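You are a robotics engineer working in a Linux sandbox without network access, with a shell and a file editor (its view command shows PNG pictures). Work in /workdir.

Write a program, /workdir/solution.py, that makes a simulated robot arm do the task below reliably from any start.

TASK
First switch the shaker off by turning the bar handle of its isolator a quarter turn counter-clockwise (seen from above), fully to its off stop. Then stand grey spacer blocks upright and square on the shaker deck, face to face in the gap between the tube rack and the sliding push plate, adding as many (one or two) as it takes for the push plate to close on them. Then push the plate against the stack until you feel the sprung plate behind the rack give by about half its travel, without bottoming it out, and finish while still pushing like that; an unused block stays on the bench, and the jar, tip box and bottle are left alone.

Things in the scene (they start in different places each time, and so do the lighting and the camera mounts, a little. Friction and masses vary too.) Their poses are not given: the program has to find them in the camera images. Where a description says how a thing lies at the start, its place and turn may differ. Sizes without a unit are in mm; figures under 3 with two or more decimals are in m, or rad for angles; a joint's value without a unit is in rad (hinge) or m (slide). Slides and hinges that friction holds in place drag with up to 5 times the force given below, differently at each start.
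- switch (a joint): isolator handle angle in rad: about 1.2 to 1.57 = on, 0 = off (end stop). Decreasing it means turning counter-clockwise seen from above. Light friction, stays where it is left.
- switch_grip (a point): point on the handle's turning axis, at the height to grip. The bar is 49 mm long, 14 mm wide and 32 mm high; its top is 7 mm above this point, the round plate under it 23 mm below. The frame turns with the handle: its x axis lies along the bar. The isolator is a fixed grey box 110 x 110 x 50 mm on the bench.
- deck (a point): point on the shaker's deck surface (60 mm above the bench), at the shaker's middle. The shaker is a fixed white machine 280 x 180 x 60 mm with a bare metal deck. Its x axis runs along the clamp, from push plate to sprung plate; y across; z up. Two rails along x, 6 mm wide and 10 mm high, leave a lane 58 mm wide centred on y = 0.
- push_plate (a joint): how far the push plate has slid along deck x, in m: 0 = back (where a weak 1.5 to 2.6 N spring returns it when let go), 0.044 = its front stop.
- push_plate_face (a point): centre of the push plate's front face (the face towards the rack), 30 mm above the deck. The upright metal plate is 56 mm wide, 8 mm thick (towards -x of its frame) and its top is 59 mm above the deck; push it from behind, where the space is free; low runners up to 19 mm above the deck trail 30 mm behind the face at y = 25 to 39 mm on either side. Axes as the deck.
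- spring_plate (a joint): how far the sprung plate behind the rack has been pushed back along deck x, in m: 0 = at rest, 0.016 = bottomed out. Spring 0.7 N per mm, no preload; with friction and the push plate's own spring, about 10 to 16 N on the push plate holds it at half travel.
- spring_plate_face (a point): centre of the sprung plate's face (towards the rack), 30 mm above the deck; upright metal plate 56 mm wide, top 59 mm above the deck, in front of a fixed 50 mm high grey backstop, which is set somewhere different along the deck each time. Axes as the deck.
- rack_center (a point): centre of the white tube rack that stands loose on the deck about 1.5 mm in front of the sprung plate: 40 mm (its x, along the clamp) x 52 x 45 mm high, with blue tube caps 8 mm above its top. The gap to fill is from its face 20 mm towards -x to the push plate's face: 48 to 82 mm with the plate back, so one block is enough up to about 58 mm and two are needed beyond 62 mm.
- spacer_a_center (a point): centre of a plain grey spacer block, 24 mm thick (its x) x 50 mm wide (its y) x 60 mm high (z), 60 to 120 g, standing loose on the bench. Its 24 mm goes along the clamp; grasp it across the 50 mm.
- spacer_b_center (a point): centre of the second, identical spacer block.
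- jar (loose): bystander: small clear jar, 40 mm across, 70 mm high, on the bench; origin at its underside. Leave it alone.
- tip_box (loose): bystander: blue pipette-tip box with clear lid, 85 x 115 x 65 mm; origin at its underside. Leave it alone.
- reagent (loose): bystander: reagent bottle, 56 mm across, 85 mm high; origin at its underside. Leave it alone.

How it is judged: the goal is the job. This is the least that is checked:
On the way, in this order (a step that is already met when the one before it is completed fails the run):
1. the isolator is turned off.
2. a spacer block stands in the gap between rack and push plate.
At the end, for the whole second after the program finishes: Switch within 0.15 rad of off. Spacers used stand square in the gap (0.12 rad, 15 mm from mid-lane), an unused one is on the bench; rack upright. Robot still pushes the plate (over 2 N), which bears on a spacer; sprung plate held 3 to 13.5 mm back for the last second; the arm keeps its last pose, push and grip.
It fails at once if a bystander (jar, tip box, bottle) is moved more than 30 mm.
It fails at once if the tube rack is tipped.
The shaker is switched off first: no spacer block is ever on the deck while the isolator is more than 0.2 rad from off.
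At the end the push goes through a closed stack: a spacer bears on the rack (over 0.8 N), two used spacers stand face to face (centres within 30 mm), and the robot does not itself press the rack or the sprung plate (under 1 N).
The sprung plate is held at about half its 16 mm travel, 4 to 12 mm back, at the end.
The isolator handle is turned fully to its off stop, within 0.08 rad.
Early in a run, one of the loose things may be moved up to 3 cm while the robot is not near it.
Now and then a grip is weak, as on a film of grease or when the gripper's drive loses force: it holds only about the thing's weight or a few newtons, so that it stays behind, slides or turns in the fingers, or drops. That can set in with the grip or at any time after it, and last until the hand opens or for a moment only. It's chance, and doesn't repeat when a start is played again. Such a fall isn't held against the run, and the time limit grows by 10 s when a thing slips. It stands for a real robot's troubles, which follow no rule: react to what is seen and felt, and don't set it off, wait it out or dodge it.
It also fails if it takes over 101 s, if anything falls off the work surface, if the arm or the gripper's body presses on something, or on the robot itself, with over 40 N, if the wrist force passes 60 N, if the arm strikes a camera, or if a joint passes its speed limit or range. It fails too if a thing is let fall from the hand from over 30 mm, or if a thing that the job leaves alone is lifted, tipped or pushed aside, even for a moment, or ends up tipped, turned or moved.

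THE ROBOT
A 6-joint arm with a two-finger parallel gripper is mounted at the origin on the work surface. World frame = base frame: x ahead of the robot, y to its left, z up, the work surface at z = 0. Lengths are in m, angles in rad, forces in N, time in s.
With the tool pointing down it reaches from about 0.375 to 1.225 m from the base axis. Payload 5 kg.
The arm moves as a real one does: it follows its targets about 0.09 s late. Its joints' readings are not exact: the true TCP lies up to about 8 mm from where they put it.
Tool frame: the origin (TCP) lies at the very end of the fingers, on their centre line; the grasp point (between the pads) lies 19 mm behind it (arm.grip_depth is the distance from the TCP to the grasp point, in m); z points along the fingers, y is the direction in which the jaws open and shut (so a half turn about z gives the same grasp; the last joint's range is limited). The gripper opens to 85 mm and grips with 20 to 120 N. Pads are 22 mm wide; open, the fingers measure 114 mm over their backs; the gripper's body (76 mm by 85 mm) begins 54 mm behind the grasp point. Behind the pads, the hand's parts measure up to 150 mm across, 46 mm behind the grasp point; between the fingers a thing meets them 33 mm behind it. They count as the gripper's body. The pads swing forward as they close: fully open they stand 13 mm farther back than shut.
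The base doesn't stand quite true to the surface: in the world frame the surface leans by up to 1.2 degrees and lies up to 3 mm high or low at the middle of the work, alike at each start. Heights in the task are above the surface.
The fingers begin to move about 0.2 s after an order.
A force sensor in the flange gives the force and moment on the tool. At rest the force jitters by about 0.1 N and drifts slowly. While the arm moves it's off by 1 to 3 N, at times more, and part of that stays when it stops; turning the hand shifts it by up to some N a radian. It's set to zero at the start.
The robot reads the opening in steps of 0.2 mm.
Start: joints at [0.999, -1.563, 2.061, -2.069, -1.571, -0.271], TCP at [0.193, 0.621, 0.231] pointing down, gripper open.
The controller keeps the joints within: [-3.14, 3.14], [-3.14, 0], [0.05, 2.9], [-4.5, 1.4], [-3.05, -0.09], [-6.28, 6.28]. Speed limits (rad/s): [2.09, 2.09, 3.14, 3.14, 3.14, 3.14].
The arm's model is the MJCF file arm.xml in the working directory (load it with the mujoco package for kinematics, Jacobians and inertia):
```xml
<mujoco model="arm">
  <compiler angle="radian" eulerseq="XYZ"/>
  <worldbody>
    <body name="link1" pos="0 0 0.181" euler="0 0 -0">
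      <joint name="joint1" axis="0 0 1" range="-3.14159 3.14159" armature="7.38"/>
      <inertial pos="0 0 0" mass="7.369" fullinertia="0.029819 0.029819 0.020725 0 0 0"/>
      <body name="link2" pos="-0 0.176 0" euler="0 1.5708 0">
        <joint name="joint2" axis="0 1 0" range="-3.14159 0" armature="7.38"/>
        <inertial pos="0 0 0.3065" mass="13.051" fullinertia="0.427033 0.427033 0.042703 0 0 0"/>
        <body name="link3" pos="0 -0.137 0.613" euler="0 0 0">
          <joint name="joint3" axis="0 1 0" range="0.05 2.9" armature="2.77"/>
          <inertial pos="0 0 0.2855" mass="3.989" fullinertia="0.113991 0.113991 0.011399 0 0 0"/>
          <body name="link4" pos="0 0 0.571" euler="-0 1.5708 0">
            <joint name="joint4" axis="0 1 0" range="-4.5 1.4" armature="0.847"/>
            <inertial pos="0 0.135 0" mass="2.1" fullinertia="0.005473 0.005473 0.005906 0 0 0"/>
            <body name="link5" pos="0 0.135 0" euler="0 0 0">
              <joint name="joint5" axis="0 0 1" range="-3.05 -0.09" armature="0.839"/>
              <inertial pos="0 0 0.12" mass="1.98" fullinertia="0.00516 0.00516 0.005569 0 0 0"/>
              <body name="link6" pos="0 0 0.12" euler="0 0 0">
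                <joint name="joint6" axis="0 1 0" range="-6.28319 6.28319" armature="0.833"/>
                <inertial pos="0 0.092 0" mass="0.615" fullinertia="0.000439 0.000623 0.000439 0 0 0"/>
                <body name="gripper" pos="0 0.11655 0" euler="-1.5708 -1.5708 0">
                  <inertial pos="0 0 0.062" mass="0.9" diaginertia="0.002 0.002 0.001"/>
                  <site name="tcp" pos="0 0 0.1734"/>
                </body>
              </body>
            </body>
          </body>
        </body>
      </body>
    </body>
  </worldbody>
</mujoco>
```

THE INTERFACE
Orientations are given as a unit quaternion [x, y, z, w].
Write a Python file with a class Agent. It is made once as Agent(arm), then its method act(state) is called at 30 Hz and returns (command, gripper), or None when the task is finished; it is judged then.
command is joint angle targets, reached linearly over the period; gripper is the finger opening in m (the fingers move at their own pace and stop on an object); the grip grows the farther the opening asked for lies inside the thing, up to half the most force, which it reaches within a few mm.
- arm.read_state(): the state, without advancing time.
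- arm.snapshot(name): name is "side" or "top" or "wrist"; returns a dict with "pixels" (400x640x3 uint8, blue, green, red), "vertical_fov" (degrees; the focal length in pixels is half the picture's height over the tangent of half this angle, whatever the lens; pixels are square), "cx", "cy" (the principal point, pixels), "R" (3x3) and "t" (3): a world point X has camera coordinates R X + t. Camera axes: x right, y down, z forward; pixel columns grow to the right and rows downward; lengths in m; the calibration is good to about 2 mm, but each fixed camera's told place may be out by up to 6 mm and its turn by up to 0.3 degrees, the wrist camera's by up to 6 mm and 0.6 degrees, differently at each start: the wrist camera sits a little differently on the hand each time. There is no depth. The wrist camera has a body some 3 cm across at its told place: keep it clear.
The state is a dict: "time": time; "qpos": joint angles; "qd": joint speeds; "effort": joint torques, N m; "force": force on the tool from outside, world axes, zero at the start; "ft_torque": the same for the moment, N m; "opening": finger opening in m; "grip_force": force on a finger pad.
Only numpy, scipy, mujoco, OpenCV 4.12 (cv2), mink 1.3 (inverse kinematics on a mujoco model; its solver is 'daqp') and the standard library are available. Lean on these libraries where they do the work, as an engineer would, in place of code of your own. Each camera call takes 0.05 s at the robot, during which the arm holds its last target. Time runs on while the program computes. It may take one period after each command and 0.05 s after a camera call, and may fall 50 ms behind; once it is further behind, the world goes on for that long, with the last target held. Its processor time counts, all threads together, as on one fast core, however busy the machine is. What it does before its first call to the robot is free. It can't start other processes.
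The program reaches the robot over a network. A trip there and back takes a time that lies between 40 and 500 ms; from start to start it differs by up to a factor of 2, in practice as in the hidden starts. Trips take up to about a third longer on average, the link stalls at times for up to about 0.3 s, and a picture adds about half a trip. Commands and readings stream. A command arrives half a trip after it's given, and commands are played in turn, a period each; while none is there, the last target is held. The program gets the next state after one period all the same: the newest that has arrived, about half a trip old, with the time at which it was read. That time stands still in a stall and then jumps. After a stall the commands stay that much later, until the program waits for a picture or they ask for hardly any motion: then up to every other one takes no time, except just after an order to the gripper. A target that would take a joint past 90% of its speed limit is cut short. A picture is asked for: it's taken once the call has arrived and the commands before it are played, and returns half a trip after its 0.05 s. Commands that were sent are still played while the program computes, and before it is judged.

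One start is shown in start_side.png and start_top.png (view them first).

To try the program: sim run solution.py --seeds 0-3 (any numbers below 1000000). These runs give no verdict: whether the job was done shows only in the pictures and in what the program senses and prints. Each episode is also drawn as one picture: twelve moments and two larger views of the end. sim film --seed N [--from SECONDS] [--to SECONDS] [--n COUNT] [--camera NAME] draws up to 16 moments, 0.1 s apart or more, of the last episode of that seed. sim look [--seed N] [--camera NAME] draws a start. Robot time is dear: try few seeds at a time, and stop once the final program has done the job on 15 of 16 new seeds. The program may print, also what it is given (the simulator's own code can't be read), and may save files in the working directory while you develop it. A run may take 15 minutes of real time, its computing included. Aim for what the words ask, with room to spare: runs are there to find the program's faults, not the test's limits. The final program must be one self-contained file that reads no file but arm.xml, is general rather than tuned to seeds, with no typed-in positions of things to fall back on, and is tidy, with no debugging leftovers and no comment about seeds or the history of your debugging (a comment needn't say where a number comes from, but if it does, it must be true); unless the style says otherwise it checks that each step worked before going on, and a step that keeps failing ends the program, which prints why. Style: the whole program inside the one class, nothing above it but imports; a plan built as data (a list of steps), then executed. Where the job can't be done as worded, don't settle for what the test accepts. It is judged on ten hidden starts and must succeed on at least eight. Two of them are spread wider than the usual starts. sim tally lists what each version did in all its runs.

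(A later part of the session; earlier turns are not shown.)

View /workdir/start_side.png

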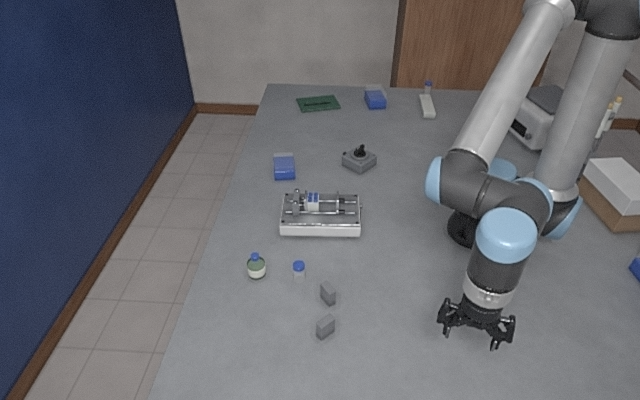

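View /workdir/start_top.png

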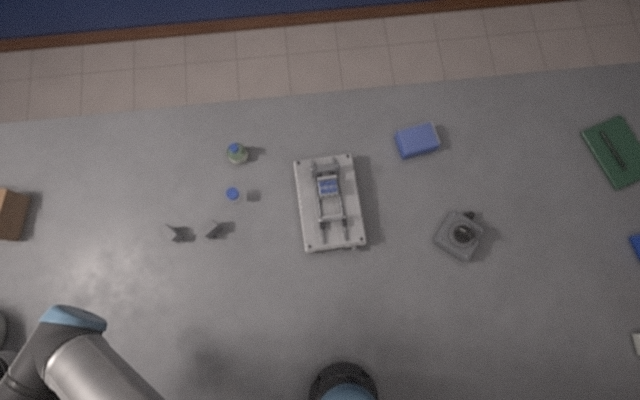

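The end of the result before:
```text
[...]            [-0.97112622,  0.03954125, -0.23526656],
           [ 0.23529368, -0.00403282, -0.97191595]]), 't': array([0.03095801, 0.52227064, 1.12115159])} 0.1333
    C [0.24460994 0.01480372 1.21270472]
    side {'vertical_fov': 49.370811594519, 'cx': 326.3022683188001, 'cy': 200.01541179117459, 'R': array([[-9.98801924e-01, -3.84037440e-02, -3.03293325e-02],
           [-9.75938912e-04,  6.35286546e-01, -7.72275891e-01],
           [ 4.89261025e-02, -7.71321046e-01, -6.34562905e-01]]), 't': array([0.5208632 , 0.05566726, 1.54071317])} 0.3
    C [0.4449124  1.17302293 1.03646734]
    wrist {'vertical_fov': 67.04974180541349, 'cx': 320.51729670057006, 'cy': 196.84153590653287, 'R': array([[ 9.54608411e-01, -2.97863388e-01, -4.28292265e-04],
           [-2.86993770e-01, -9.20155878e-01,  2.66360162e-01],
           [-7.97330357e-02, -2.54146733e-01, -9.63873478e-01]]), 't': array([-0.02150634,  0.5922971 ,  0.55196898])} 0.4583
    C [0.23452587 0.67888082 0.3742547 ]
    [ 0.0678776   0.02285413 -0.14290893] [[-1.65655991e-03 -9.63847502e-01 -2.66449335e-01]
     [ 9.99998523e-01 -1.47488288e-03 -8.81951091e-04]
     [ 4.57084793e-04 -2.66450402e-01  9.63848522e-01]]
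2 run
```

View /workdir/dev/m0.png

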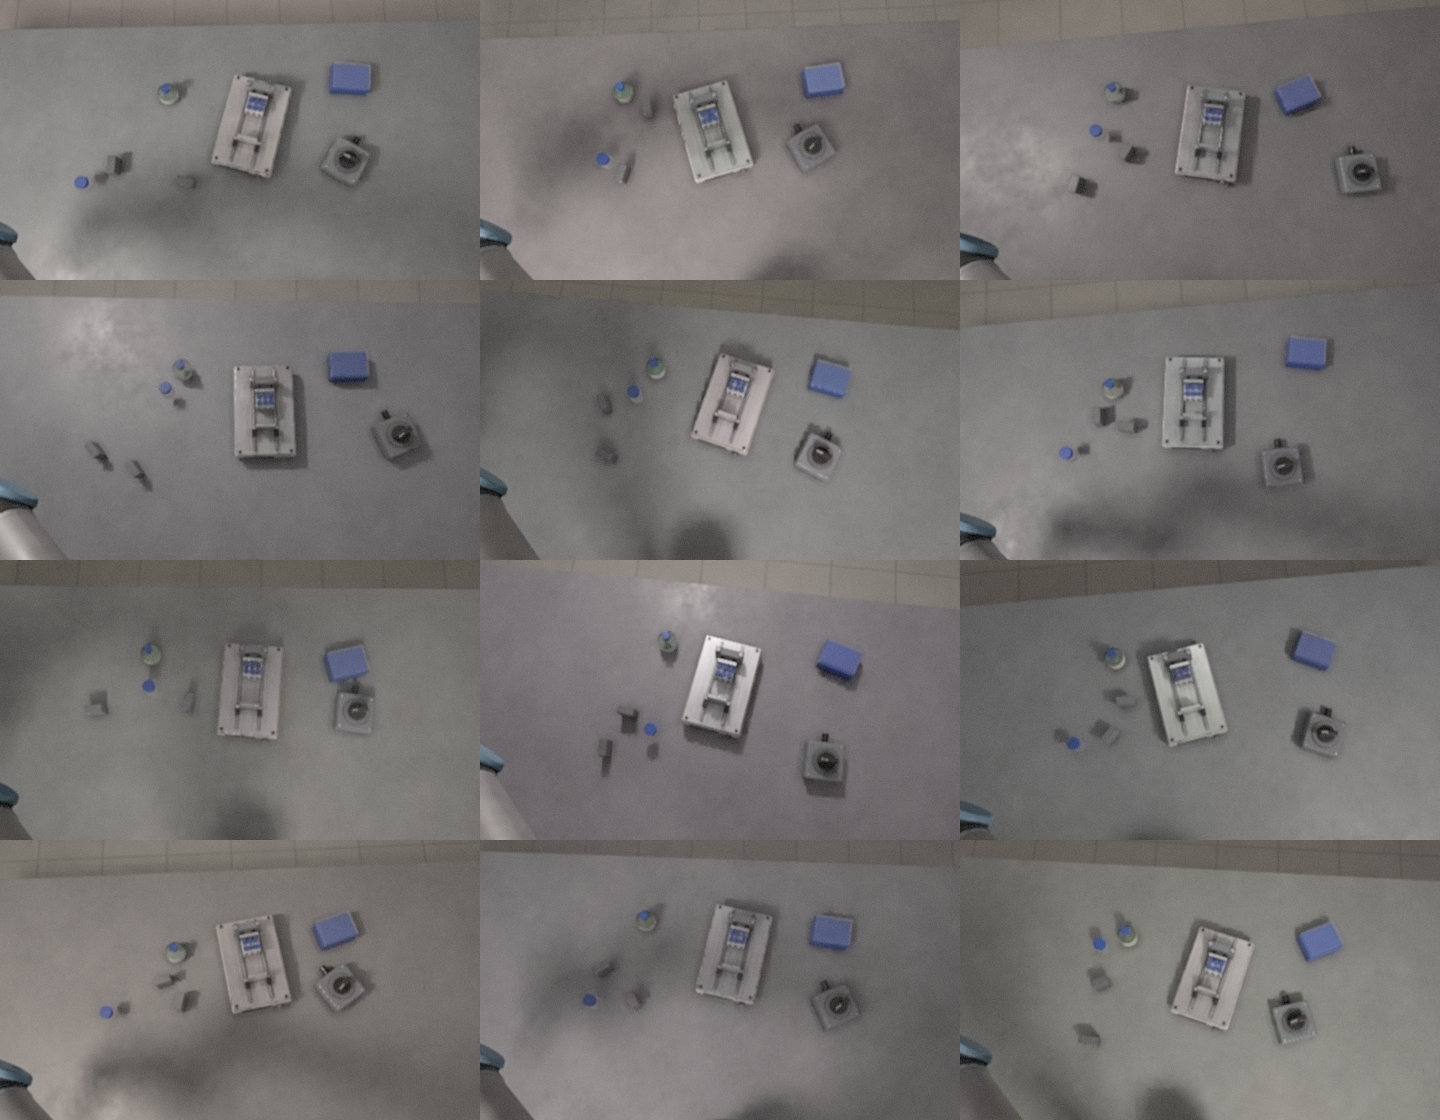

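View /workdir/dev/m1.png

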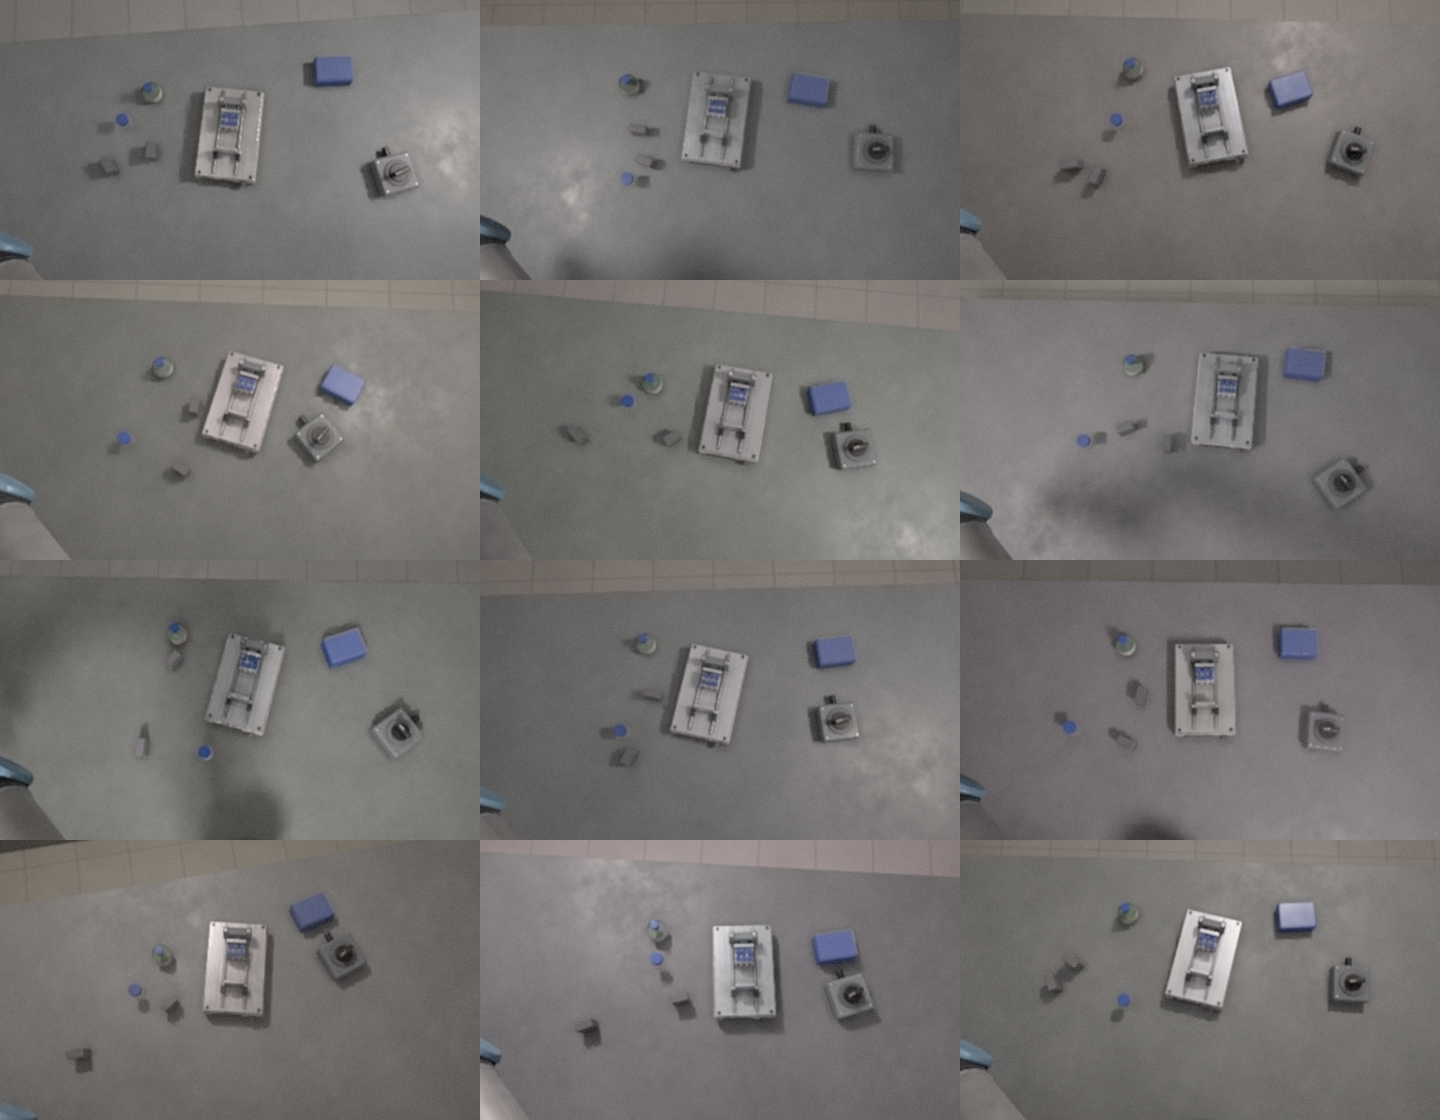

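```bash
cd /workdir; mkdir -p data; cat > dev/collect.py <<'E'
import numpy as np, pickle, mujoco, time
from scipy.spatial.transform import Rotation as Ro
class Agent:
    def __init__(s,arm):
        s.arm=arm
        s.m=mujoco.MjModel.from_xml_path('arm.xml'); s.d=mujoco.MjData(s.m); s.g=s.run(); s.log=[]; s.grip=.085
    def fk(s,q):
        s.d.qpos[:]=q; mujoco.mj_kinematics(s.m,s.d); mujoco.mj_comPos(s.m,s.d)
        return s.d.site_xpos[0].copy(), s.d.site_xmat[0].reshape(3,3).copy()
    def ik(s,p,R,q):
        q=q.copy(); J=np.zeros((6,6))
        for _ in range(50):
            a,A=s.fk(q); e=np.r_[p-a,Ro.from_matrix(R@A.T).as_rotvec()]
            if np.abs(e).max()<1e-6: break
            mujoco.mj_jacSite(s.m,s.d,J[:3],J[3:],0); dq=np.linalg.solve(J,e); q+=dq*min(1,.3/np.abs(dq).max())
        return q
    def go(s,p,yaw,tilt=0):
        R=Ro.from_euler('ZYX',[yaw,tilt,np.pi]).as_matrix()
        q=s.ik(np.array(p),R,s.q); n=int(30*max(.6,np.abs(q-s.q).max()*1.875/1.3)); q0=s.q
        for i in range(1,n+1):
            u=i/n; s.q=q0+(q-q0)*(10*u**3-15*u**4+6*u**5); yield
        for i in range(8): yield
    def snap(s,n):
        c=s.arm.snapshot(n); st=s.arm.read_state(); c['name']=n; c['state']=st; c['qcmd']=s.q; c['tcp']=s.fk(s.q); s.log.append(c)
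    def run(s):
        s.q=s.st['qpos'].copy()
        for n in ['top','side','wrist']: s.snap(n)
        for p,y,t in [((.55,.36,.27),0,0),((.55,.36,.27),1.2,0),((.55,0,.27),0,0),((.55,0,.17),0,0),((.6,0,.17),1.57,0),((.6,0,.17),-1.57,0),((.5,0,.2),0,-.5),((.5,-.3,.25),0,0),((.5,-.3,.15),0,0),((.5,-.3,.15),-1.2,0)]:
            yield from s.go(p,y,t); s.snap('wrist')
        for g in [.05,.014,0]:
            s.grip=g
            for i in range(35): yield
            s.snap('wrist')
        pickle.dump(s.log,open(f'data/c_{int(time.time()*10)%10**7}.pkl','wb'))
    def act(s,st):
        s.st=st
        try: next(s.g)
        except StopIteration: return None
        return s.q,s.grip
E
sim run dev/collect.py --seeds 0; ls data
python - <<'E'
import pickle,glob,cv2,numpy as np
L=pickle.load(open(sorted(glob.glob('data/c_*'))[0],'rb'))
ims=[c['pixels'] for c in L]
for c in L: print(c['state']['time'],c['state']['opening'],np.abs(c['state']['qpos']-c['qcmd']).max(),c['state']['force'])
cv2.imwrite('dev/a.png',np.vstack([np.hstack(ims[2+2*r:4+2*r]) for r in range(3)]))
cv2.imwrite('dev/b.png',np.vstack([np.hstack(ims[8+2*r:10+2*r]) for r in range(4)]))
E
```

View /workdir/dev/a.png

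View /workdir/dev/b.png

```text
seed 0: ran (27.72 s)
  peaks (forces smoothed over 0.04 s; joint_speed as a share of its limit): {'wrist_N': 4.05, 'joint_speed': 0.62}
seed 0 drawn, picture: /workdir/pics/film_3_0.png
1 run
c_2176672.pkl
0.1583 0.085511 4.507398400022122e-05 [-0.1744531   0.14590493 -0.23599935]
0.4 0.085511 4.8125086897832237e-05 [0.09401968 0.14477324 0.10366444]
0.6083 0.085511 3.46603770569609e-05 [0.17699388 0.10459644 0.26625905]
2.0667 0.085045 5.2996226076407194e-05 [ 5.52981709 -5.32127964 -0.69448495]
4.2833 0.085045 8.683308709844795e-06 [-0.1316348   0.48956517 -0.4329606 ]
5.6833 0.085045 3.9484409730228265e-05 [ 5.50155225 -5.39278902  0.14214063]
6.7833 0.085045 1.4533581298104004e-05 [ 4.83492987 -5.16494508  0.41779026]
9.45 0.085045 2.1947053933324412e-05 [-2.93281273 -0.11702518 -0.11997113]
14.4917 0.085045 2.2660175280297956e-05 [ -1.27545459 -12.50250565  -0.0316093 ]
17.45 0.085045 9.51627801248911e-06 [ 4.96059109 -5.71330687  3.47816663]
18.8417 0.085045 2.1518413938714787e-05 [ 4.95766696 -5.07951173 -0.59864655]
19.95 0.085045 1.187712913774952e-05 [ 4.90391606 -5.46572052  0.86904432]
22.15 0.085045 1.4008160642564604e-05 [  1.57010105 -11.56522343   0.13104813]
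23.5583 0.050095 2.4892802595655183e-05 [  1.99640704 -11.76027313   0.35736703]
24.9583 0.01398 2.1842705524299788e-05 [  1.58263592 -11.70275873   0.05641351]
26.35 0.0 1.3633911109312002e-05 [  2.01942008 -11.76606752   0.21032346]
```

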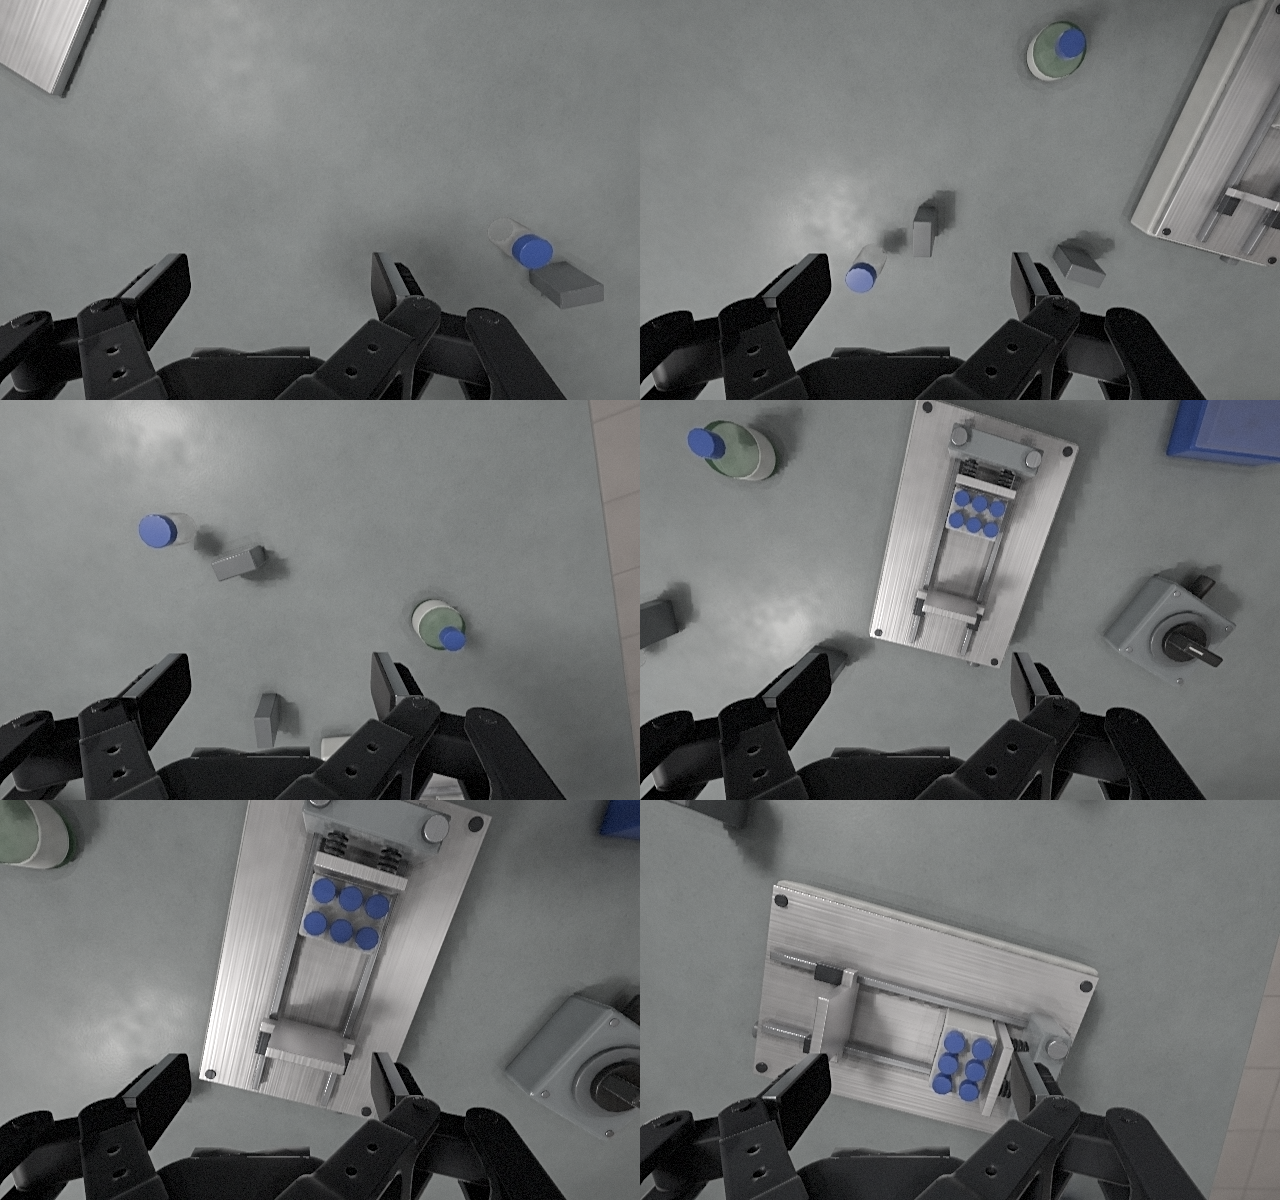

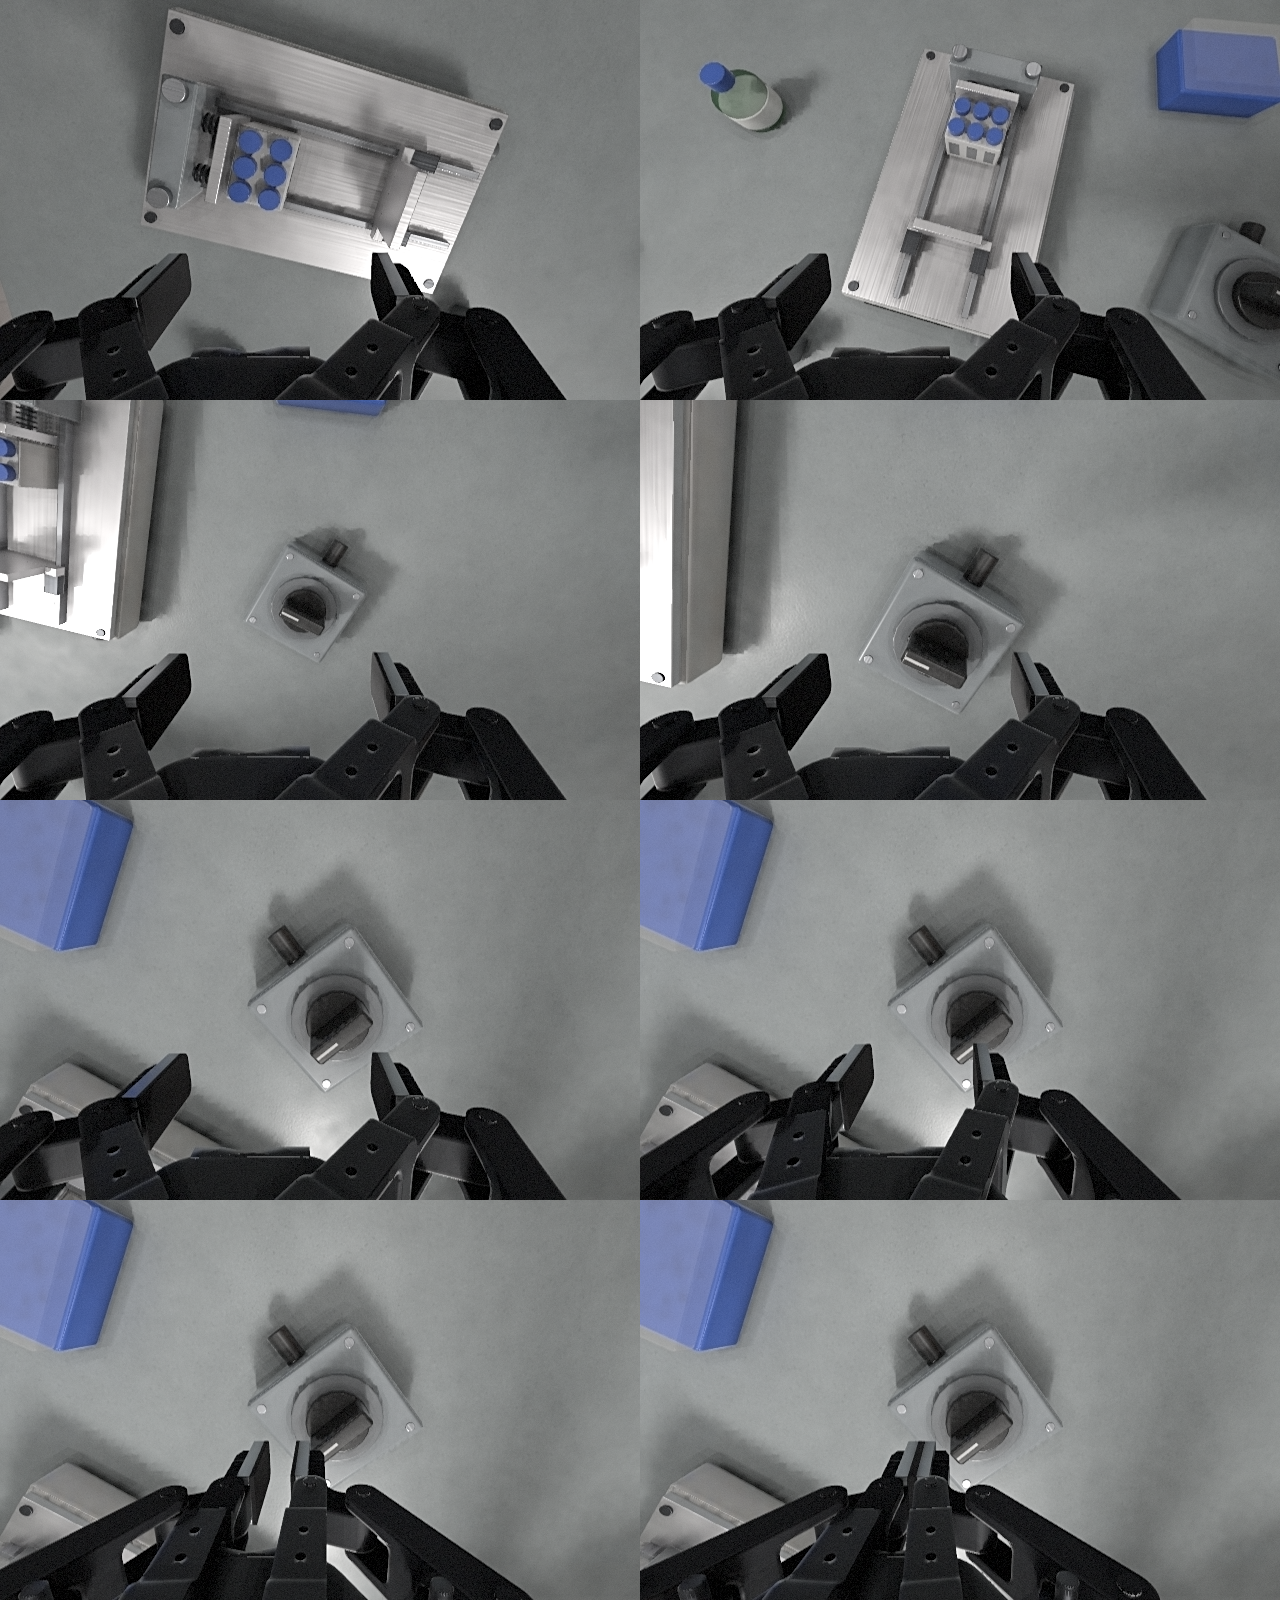

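```bash
cd /workdir; python - <<'E'
import pickle,glob,cv2,numpy as np
L=pickle.load(open(sorted(glob.glob('data/c_*'))[0],'rb'))
ims=[c['pixels'] for c in L]
z=lambda i,x,y,w,h,k:cv2.resize(ims[i][y:y+h,x:x+w],None,fx=k,fy=k,interpolation=cv2.INTER_CUBIC)
cv2.imwrite('dev/a.png',np.hstack([z(6,180,0,320,330,3),z(9,180,20,260,330,3)]))
cv2.imwrite('dev/b.png',np.vstack([np.hstack([z(11,200,120,200,200,4),z(12,235,110,200,200,4)]),z(3,180,170,320,130,5)]))
E
```

View /workdir/dev/a.png

View /workdir/dev/b.png

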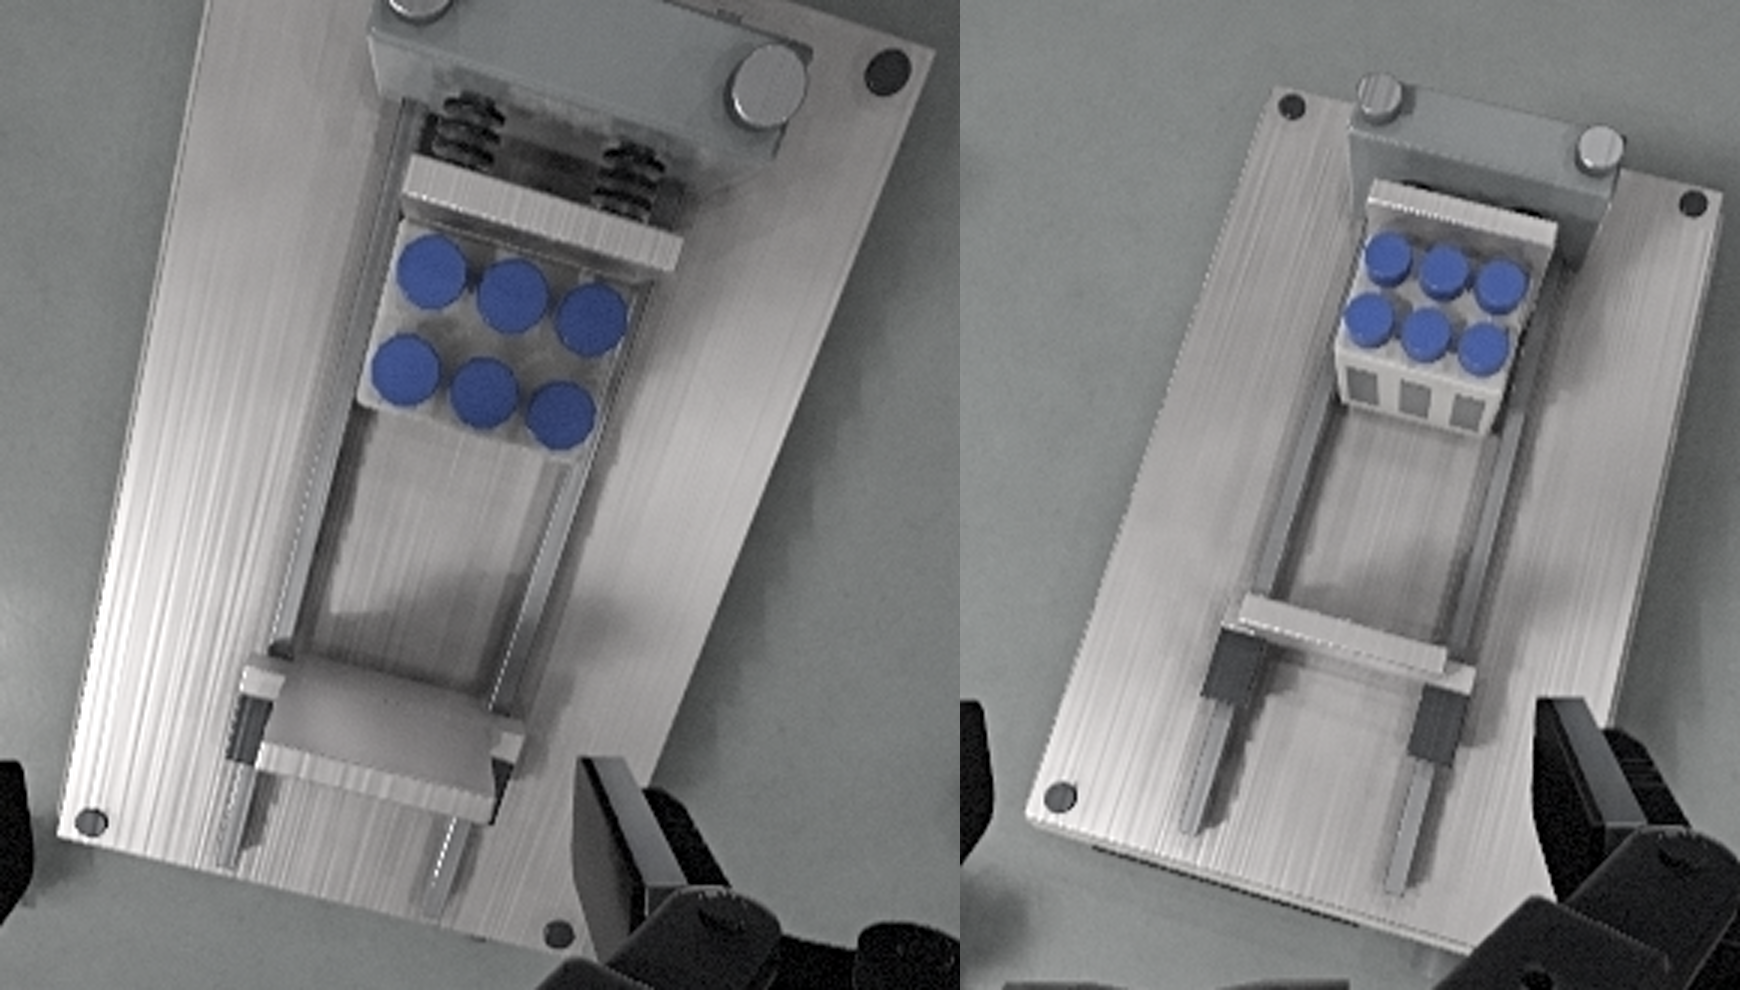

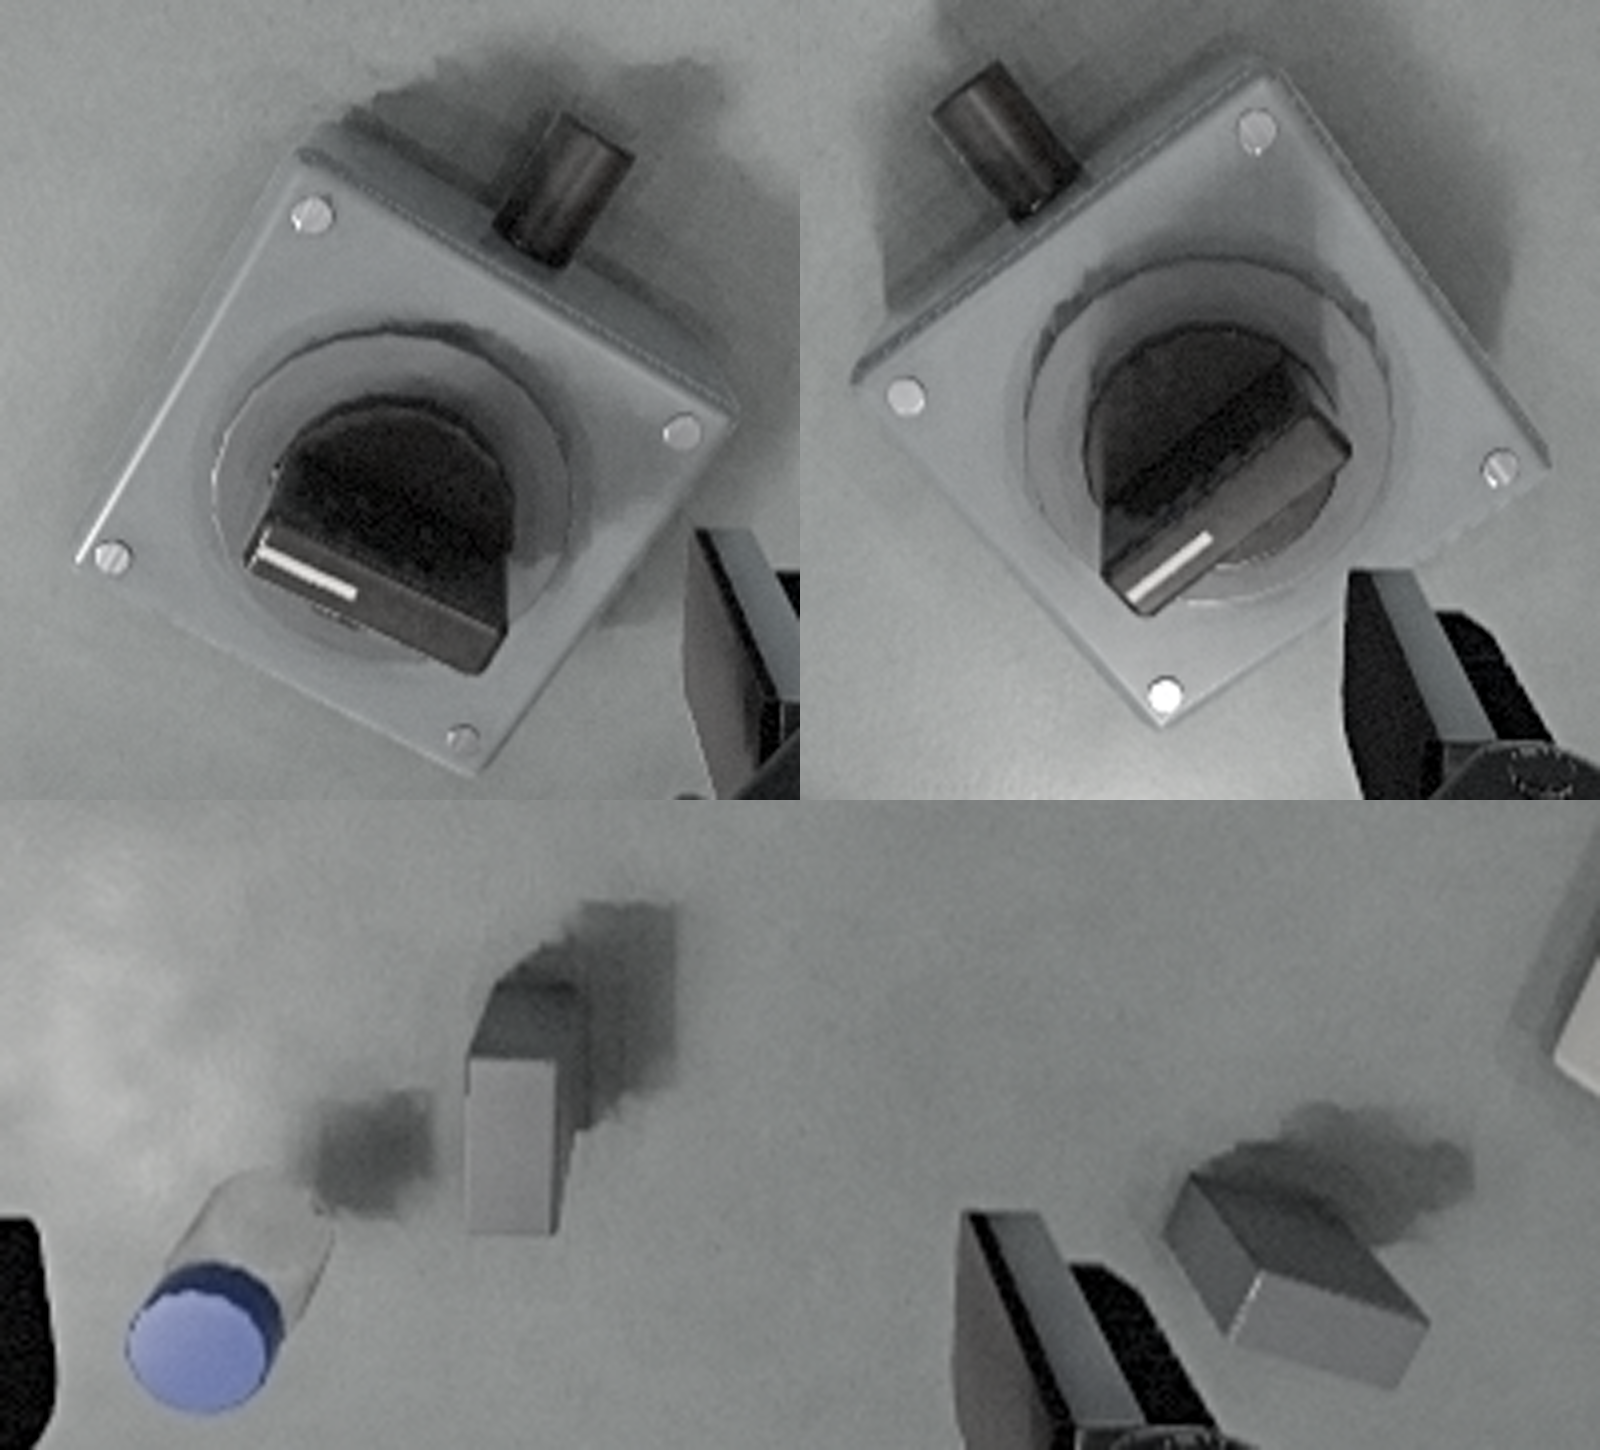

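```bash
cd /workdir; cat > dev/ba.py <<'E'
import pickle,glob,cv2,numpy as np,mujoco
from scipy.optimize import least_squares
from scipy.spatial.transform import Rotation as Ro
np.set_printoptions(precision=4,suppress=True,linewidth=150)
L=pickle.load(open(sorted(glob.glob('data/c_*'))[0],'rb'))
# rough pixel picks: name -> {view:(u,v)}
P={'s--':{5:(354,262),6:(366,311),7:(122,267),8:(428,283),10:(101,233)},
's-+':{3:(526,231),5:(237,232),6:(210,274),7:(141,101),8:(496,124),9:(213,285)},
's++':{3:(637,9),5:(287,7),7:(446,186),8:(177,26),9:(290,55)},
's+-':{5:(427,51),6:(475,24),8:(150,217),9:(424,88)},
'c0':{5:(322,97),6:(323,90),7:(342,249),8:(250,140),9:(323,106)},
'c2':{5:(357,109),6:(377,106),7:(329,290),8:(239,191),9:(360,115)},
'c3':{5:(316,120),6:(315,123),7:(314,242),8:(280,149),9:(317,126)},
'c5':{5:(351,130),6:(367,138),7:(302,283),8:(269,199),9:(354,136)},
'i0':{10:(289,157),11:(278,174),12:(261,209),5:(520,191),6:(611,217)},
'i1':{10:(356,197),11:(370,228),12:(349,143),5:(592,225)},
'i2':{10:(251,220),11:(228,259),12:(326,284),6:(544,294),9:(551,314)},
'i3':{10:(316,255),11:(315,305),12:(410,227),5:(540,281),6:(609,333)},
}
del P['s++'][3]
obs=[]
for n,d in P.items():
  for v,(x,y) in d.items():
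    im=L[v]['pixels'].astype(np.float32)
    g=im[...,0]-im[...,2] if n[0]=='c' else im.mean(2)
    gx=cv2.Sobel(g,cv2.CV_32F,1,0);gy=cv2.Sobel(g,cv2.CV_32F,0,1)
    best=(0,)
    a=np.linspace(0,2*np.pi,32,endpoint=False)
    dx,dy=np.meshgrid(np.arange(-3,3,.1),np.arange(-3,3,.1))
    for r in np.arange(2.5,13 if n[0]!='i' else 6,.25):
      U=(x+dx.reshape(-1,1)+r*np.cos(a)).astype(np.float32);V=(y+dy.reshape(-1,1)+r*np.sin(a)).astype(np.float32)
      s=np.sqrt(np.abs(cv2.remap(gx,U,V,1)*np.cos(a)+cv2.remap(gy,U,V,1)*np.sin(a))).mean(1); i=s.argmax()
      if s[i]>best[0]: best=(s[i],x+dx.flat[i],y+dy.flat[i],r)
    obs.append((list(P).index(n),v,best[1],best[2],best[3]))
m=mujoco.MjModel.from_xml_path('arm.xml');D=mujoco.MjData(m)
def fk(q):
    D.qpos[:]=q;mujoco.mj_kinematics(m,D);return D.site_xpos[0].copy(),D.site_xmat[0].reshape(3,3).copy()
c=L[5];p,R=fk(c['qcmd']);Cm=R.T@(-c['R'].T@c['t']-p);Rm=R.T@c['R'].T;print(Cm,Ro.from_matrix(Rm).as_rotvec())
f=200/np.tan(np.radians(c['vertical_fov'])/2)
def res(x,w):
    X=x[17:].reshape(-1,3);r=[]
    for i,v,u,vv,_ in obs:
        p,R=fk(L[v]['qcmd']+x[9:15]);Xc=Ro.from_rotvec(x[3:6]).apply(Rm.T@(R.T@(X[i]-p)-Cm-x[:3]))
        n=Xc[:2]/Xc[2];r2=n@n;n=n*(1+x[6]*r2+x[7]*r2*r2)*f*(1+x[8])
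        r+=[n[0]+c['cx']-u,n[1]+c['cy']-vv]
    return np.r_[r,x[:17]*w]
for name,w in [('none',[1e6]*17),('mount',[100]*3+[50]*3+[1e6]*11),('mount+k1',[100]*3+[50]*3+[.1]+[1e6]*10),('+q',[100]*3+[50]*3+[.1,1e6,1e6]+[100]*6+[1e6]*2),('+k2,f',[100]*3+[50]*3+[.1,.1,1]+[100]*6+[1e6]*2)]:
    o=least_squares(res,np.r_[np.zeros(17),np.tile([.6,0,.06],len(P))],args=(np.array(w),),loss='soft_l1',x_scale='jac')
    print(name,np.sqrt(np.mean(o.fun[:-17]**2)),o.x[:15])
    if name in('+q',): 
      X=o.x[17:].reshape(-1,3);print(X)
      ex=X[2]+X[3]-X[0]-X[1];ex/=np.linalg.norm(ex);ey=X[1]+X[2]-X[0]-X[3];ey-=ex*(ex@ey);ey/=np.linalg.norm(ey);B=np.array([ex,ey,np.cross(ex,ey)]);print(B);print((X-X[:4].mean(0))@B.T*1000)
      print([np.linalg.norm(X[8+a]-X[8+b]) for a,b in[(0,1),(0,2),(1,3),(2,3)]])
      for (i,v,u,vv,r),e in zip(obs,o.fun[:-17].reshape(-1,2)): print(list(P)[i],v,e, r*(L[v]['R']@X[i]+L[v]['t'])[2]/f*1000)
E
python dev/ba.py
```

```text
[ 0.0679  0.0229 -0.1429] [-0.2112 -0.2123  1.562 ]
none 35.04507130204054 [ 0. -0.  0. -0.  0. -0. -0. -0. -0. -0.  0.  0.  0.  0.  0.]
mount 34.605489843009735 [ 0.0054 -0.0016 -0.0002  0.0053  0.0018 -0.0064  0.      0.      0.      0.      0.      0.      0.     -0.      0.    ]
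mount+k1 51.14645677674024 [ 0.0714  0.0029  0.1459  0.5178  0.0534  0.0084 -0.2503 -0.     -0.     -0.     -0.     -0.     -0.      0.      0.    ]
+q 38.86550665701481 [ 0.1166  0.0567  0.2488  0.7846  0.1949 -0.2768 -0.2208 -0.      0.      0.     -0.5265 -0.3356 -0.7757 -0.0292  0.0134]
[[  0.6555  -0.1228   0.7748]
 [  0.776    0.0419   0.7869]
 [  1.1106  -0.1506   1.2614]
 [  0.6342  -0.1385   1.1431]
 [  0.751   -0.1077   1.0239]
 [  0.6914  -0.1211   1.0124]
 [  0.7424  -0.097    1.002 ]
 [  0.6918  -0.1157   0.9977]
 [  0.5261 -23.0024 -14.6909]
 [  0.3336  -2.236   -0.5145]
 [  0.2358  -1.3181  -0.0193]
 [  0.18    -1.1042  -0.1949]]
[[ 0.3395 -0.2257  0.9131]
 [ 0.8911  0.3879 -0.2354]
 [-0.3011  0.8936  0.3328]]
[[  -238.1318    -84.2354    -57.4535]
 [  -223.3315     84.2354     57.4535]
 [   366.956     196.0151    -57.4535]
 [    94.5073   -196.0151     57.4535]
 [    18.359     -51.9172     10.1793]
 [    -9.417    -107.4947     12.2343]
 [    -7.0494    -50.2697     15.0393]
 [   -23.9253   -101.5685     12.0673]
 [ -9240.9067  -5433.618  -25611.6782]
 [ -1047.7967   -887.2383  -2278.0801]
 [  -835.9823   -734.8918  -1263.5851]
 [ -1063.6023   -660.353   -1114.079 ]]
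[np.float64(25.1446499395229), np.float64(26.183017771009293), np.float64(1.186012328504765), np.float64(0.2823454136237655)]
s-- 5 [ 0.0969 -7.0057] -4.161483781891642
s-- 6 [ -0.6126 -14.2353] -7.5422256947393915
s-- 7 [-0.3224 43.5107] -7.186685240115555
s-- 8 [  0.0678 -72.6435] -7.615404551953152
s-- 10 [31.7786 64.8127] -6.480822093403737
s-+ 3 [ -0.1204 -44.5822] -5.338365250121626
s-+ 5 [ 0.6568 -8.9671] -5.000683980193966
s-+ 6 [  8.0996 -18.9621] -8.678224885430682
s-+ 7 [ 0.3599 79.5613] -10.064824352426278
s-+ 8 [ -0.1414 131.6363] -9.204308755109953
s-+ 9 [ 18.02   -60.8759] -6.42358188152546
s++ 5 [-0.089 -0.251] -16.507220589759747
s++ 7 [   0.0671 -197.5761] -17.73242393530759
s++ 8 [-0.2251  0.2769] -24.02553485900088
s++ 9 [ 18.8555 -73.7594] -11.005847990510693
s+- 5 [-0.1254 -2.572 ] -11.730915925572273
s+- 6 [ 1.9366 35.554 ] -20.65827435922283
s+- 8 [-0.2155 -0.3664] -16.277632116702794
s+- 9 [ -6.1404 -41.2166] -11.516468092160633
c0 5 [-0.3512 -0.5018] -15.514562708829324
c0 6 [ 0.7446 -0.2065] -28.059792015410945
c0 7 [ -6.1859 -44.0794] -21.685855431732275
c0 8 [-0.5952  6.1518] -26.50636881795141
c0 9 [13.8245  1.001 ] -15.125879611994074
c2 5 [-2.8302 28.1217] -14.842881181018686
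c2 6 [ 0.2011 45.8869] -27.007235009419727
c2 7 [  1.1708 -20.0966] -19.63253409518037
c2 8 [-1.2391 -1.0418] -23.93887443081456
c2 9 [-0.6264 12.197 ] -16.165128539323195
c3 5 [-0.1121 -0.3454] -14.931123906389555
c3 6 [1.0892 0.1468] -26.568142871832226
c3 7 [ -2.6966 -26.7334] -21.577179659583976
c3 8 [-0.1516 18.0531] -24.47842302502431
c3 9 [13.4069 -4.7561] -15.098792397138538
c5 5 [-2.1106 17.6246] -14.010352359310302
c5 6 [ 0.5843 30.1695] -25.333884997158187
c5 7 [ 11.6994 -11.6712] -19.23219048366374
c5 8 [-0.3412 -0.6845] -23.39582936854053
c5 9 [-0.5478  0.4627] -15.29344372771395
i0 10 [80.7122  1.4098] 144.38524114409506
i0 11 [ 92.9989 -15.5294] 215.11429277678909
i0 12 [ 1.2205 22.0099] 124.0666129026646
i0 5 [44.4833 22.0812] 120.59309874633855
i0 6 [-41.2967  -0.0565] 251.54569386715468
i1 10 [7.6511 0.1559] 9.294077992265214
i1 11 [  0.3394 -27.2481] 11.807574042048257
i1 12 [ 0.6581 42.186 ] 5.205394445059487
i1 5 [-25.1242  12.4012] 11.218736910099203
i2 10 [103.5443  28.4967] 4.416760123211519
i2 11 [139.3285  -0.6321] 5.146322673627154
i2 12 [  0.     -87.7836] 1.1323428882687792
i2 6 [ -0.3188 -11.1668] 5.923876408408585
i2 9 [-43.7831  39.9296] 3.5691620835439966
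i3 10 [11.5916 35.7665] 5.542082988834118
i3 11 [20.8183 -0.8236] 4.7434091671729615
i3 12 [  0.3015 -27.6203] 3.169914873207534
i3 5 [-9.1985 39.9452] 8.13427735881823
i3 6 [-78.0167  -6.3527] 8.018413223678989
+k2,f 33.22080379610463 [ 0.0116 -0.0011  0.0006  0.0258  0.0027  0.0021 -0.0666  0.0541  0.0273  0.     -0.0049  0.0211 -0.0138  0.0102 -0.0006]
```

```bash
cd /workdir; python - <<'E'
s=open('dev/ba.py').read()
for a,b in [('8:(428,283)','8:(496,124)'),('8:(177,26)','8:(150,217)'),('8:(250,140)','8:(239,191)'),('8:(280,149)','8:(269,199)')]:
    s=s.replace(a,'@@').replace(b,a).replace('@@',b)
s=s.replace("10:(101,233)}","}").replace("'s+-':{","'s+-':{").replace("6:(366,311),7:(122,267),8:(496,124),}","6:(366,311),7:(122,267),8:(496,124),10:(101,233)}")
s=s.replace("np.tile([.6,0,.06],len(P))","np.tile([.6,0,.06],8),np.tile([.5,-.3,.05],4)")
open('dev/ba.py','w').write(s)
E
python dev/ba.py
```

```text
[ 0.0679  0.0229 -0.1429] [-0.2112 -0.2123  1.562 ]
none 3.276242171087531 [ 0. -0.  0. -0.  0. -0. -0. -0. -0.  0.  0.  0.  0.  0.  0.]
mount 1.1654466003360038 [ 0.0038 -0.0045  0.0018  0.0011 -0.0068 -0.0047  0.      0.     -0.      0.      0.      0.      0.      0.      0.    ]
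mount+k1 1.149393568945185 [ 0.0039 -0.0044  0.0013  0.0011 -0.0068 -0.0049  0.0037  0.     -0.      0.      0.      0.      0.     -0.      0.    ]
+q 1.0940102452849454 [ 0.0031 -0.0048  0.0018 -0.0013 -0.0084 -0.0033  0.0059  0.     -0.     -0.      0.0031  0.0039  0.0032  0.0004 -0.0001]
[[ 0.435  -0.0614  0.059 ]
 [ 0.4756  0.0828  0.0589]
 [ 0.7196  0.0141  0.0627]
 [ 0.6787 -0.1301  0.0631]
 [ 0.6309 -0.0199  0.1115]
 [ 0.6214 -0.053   0.1122]
 [ 0.6115 -0.0144  0.1116]
 [ 0.6021 -0.0475  0.1118]
 [ 0.5225 -0.2812  0.0459]
 [ 0.476  -0.3576  0.0506]
 [ 0.4474 -0.236   0.05  ]
 [ 0.4014 -0.3106  0.0495]]
[[ 0.9624 -0.2711  0.0155]
 [ 0.2712  0.9625 -0.0013]
 [-0.0146  0.0055  0.9999]]
[[-126.7077  -74.8865   -0.0772]
 [-126.6663   74.8865    0.0772]
 [ 126.8087   74.8926   -0.0772]
 [ 126.5653  -74.8926    0.0772]
 [  51.4012   18.0829   49.7885]
 [  51.2588  -16.3236   50.462 ]
 [  31.2488   18.1475   50.1808]
 [  31.162   -16.2643   50.3429]
 [  16.8783 -262.6967  -15.6631]
 [  -7.0373 -348.8409  -10.6616]
 [ -67.6109 -239.6162  -10.25  ]
 [ -91.5834 -323.8316  -10.4756]]
[np.float64(0.08954210419863443), np.float64(0.08775212812242898), np.float64(0.08816771188344485), np.float64(0.08756119793577562)]
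s-- 5 [-0.2177  0.0514] 4.519692859090965
s-- 6 [-0.1023  0.0557] 4.859536491563096
s-- 7 [-0.0641  0.2624] 5.09015643459768
s-- 8 [-0.071   0.0881] 5.305020434771557
s-- 10 [ 0.186  -0.1397] 5.920879904163576
s-+ 3 [ 0.0496 -0.5621] 5.019848016857749
s-+ 5 [-0.0447  0.0459] 4.71011384735575
s-+ 6 [-0.0732  0.0808] 4.917131348660528
s-+ 7 [0.0488 0.0985] 5.388137621507542
s-+ 8 [0.0527 0.0259] 4.718119085696371
s-+ 9 [-0.0426  0.2556] 5.241249825586044
s++ 5 [-0.2303 -0.0326] 5.399436578498732
s++ 7 [-0.01    0.0701] 5.287163294187093
s++ 8 [ 0.0718 -0.1086] 5.228788113521995
s++ 9 [ 0.0362 -0.0684] 5.062417039261384
s+- 5 [-0.1367  0.0961] 5.314889108854514
s+- 6 [-0.0948 -0.0352] 5.761629908022018
s+- 8 [-0.0716 -0.0503] 5.7587266089771
s+- 9 [0.1854 0.0121] 5.189524121073777
c0 5 [-0.1306  0.1157] 7.132140482368062
c0 6 [-0.4871  0.1074] 7.419516910750688
c0 7 [0.5568 0.3154] 7.385620650129824
c0 8 [ 0.2165 -0.2705] 7.198673982577317
c0 9 [0.1065 0.0495] 6.9792254422817
c2 5 [-0.0951  0.1718] 7.176969210932027
c2 6 [-0.1482  0.2997] 7.489751323082332
c2 7 [ 0.5443 -0.0303] 7.101129439657477
c2 8 [ 0.0947 -0.1449] 7.521966492977259
c2 9 [ 0.1403 -0.1852] 7.350488080522532
c3 5 [-0.1474  0.1199] 7.25865884553009
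c3 6 [-0.4054  0.0051] 7.455749227224658
c3 7 [0.2326 0.2565] 7.512599847131943
c3 8 [ 0.0685 -0.2355] 7.246776564444896
c3 9 [0.0861 0.0809] 7.085220002685627
c5 5 [-0.2502  0.13  ] 7.071471883952614
c5 6 [-0.1405  0.4345] 7.378654724654677
c5 7 [ 0.552  -0.0008] 7.068705600895659
c5 8 [-0.0144 -0.1898] 7.263022871162655
c5 9 [ 0.1479 -0.1013] 7.022132538575793
i0 10 [-0.3808 -0.7587] 3.44444000858328
i0 11 [-0.5934 -1.2671] 3.729354975580978
i0 12 [ 0.5359 -0.602 ] 3.642599339251296
i0 5 [10.1111  0.253 ] 3.138316560703274
i0 6 [-0.6287  5.1712] 4.9131094367547865
i1 10 [ 0.1946 -0.0042] 3.521282199300171
i1 11 [-0.0627 -0.1445] 3.631033150510313
i1 12 [-0.0486  0.0339] 3.7702035271404926
i1 5 [-0.0312  0.2828] 4.483315064965066
i2 10 [-0.0775  0.1924] 3.3043828079937874
i2 11 [ 0.1113 -0.0711] 3.5289088829772535
i2 12 [-0.0561  0.1238] 3.3941219397034126
i2 6 [-0.4969 -0.2138] 4.2045756396544895
i2 9 [ 0.5787 -0.0586] 3.3585726132004368
i3 10 [-0.0727  0.0139] 3.1085779700216216
i3 11 [-1.097   0.2264] 2.3101636924998874
i3 12 [ 0.3159 -0.6782] 2.5793636231938324
i3 5 [-0.1609 -0.3122] 4.727153285154975
i3 6 [ 0.2694 -0.0907] 4.124664383539199
+k2,f 1.0785371197965272 [ 0.0027 -0.0047  0.0028 -0.0015 -0.0081 -0.0034  0.0121 -0.0049 -0.0061 -0.      0.0017  0.0038  0.0036  0.0003 -0.    ]
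```

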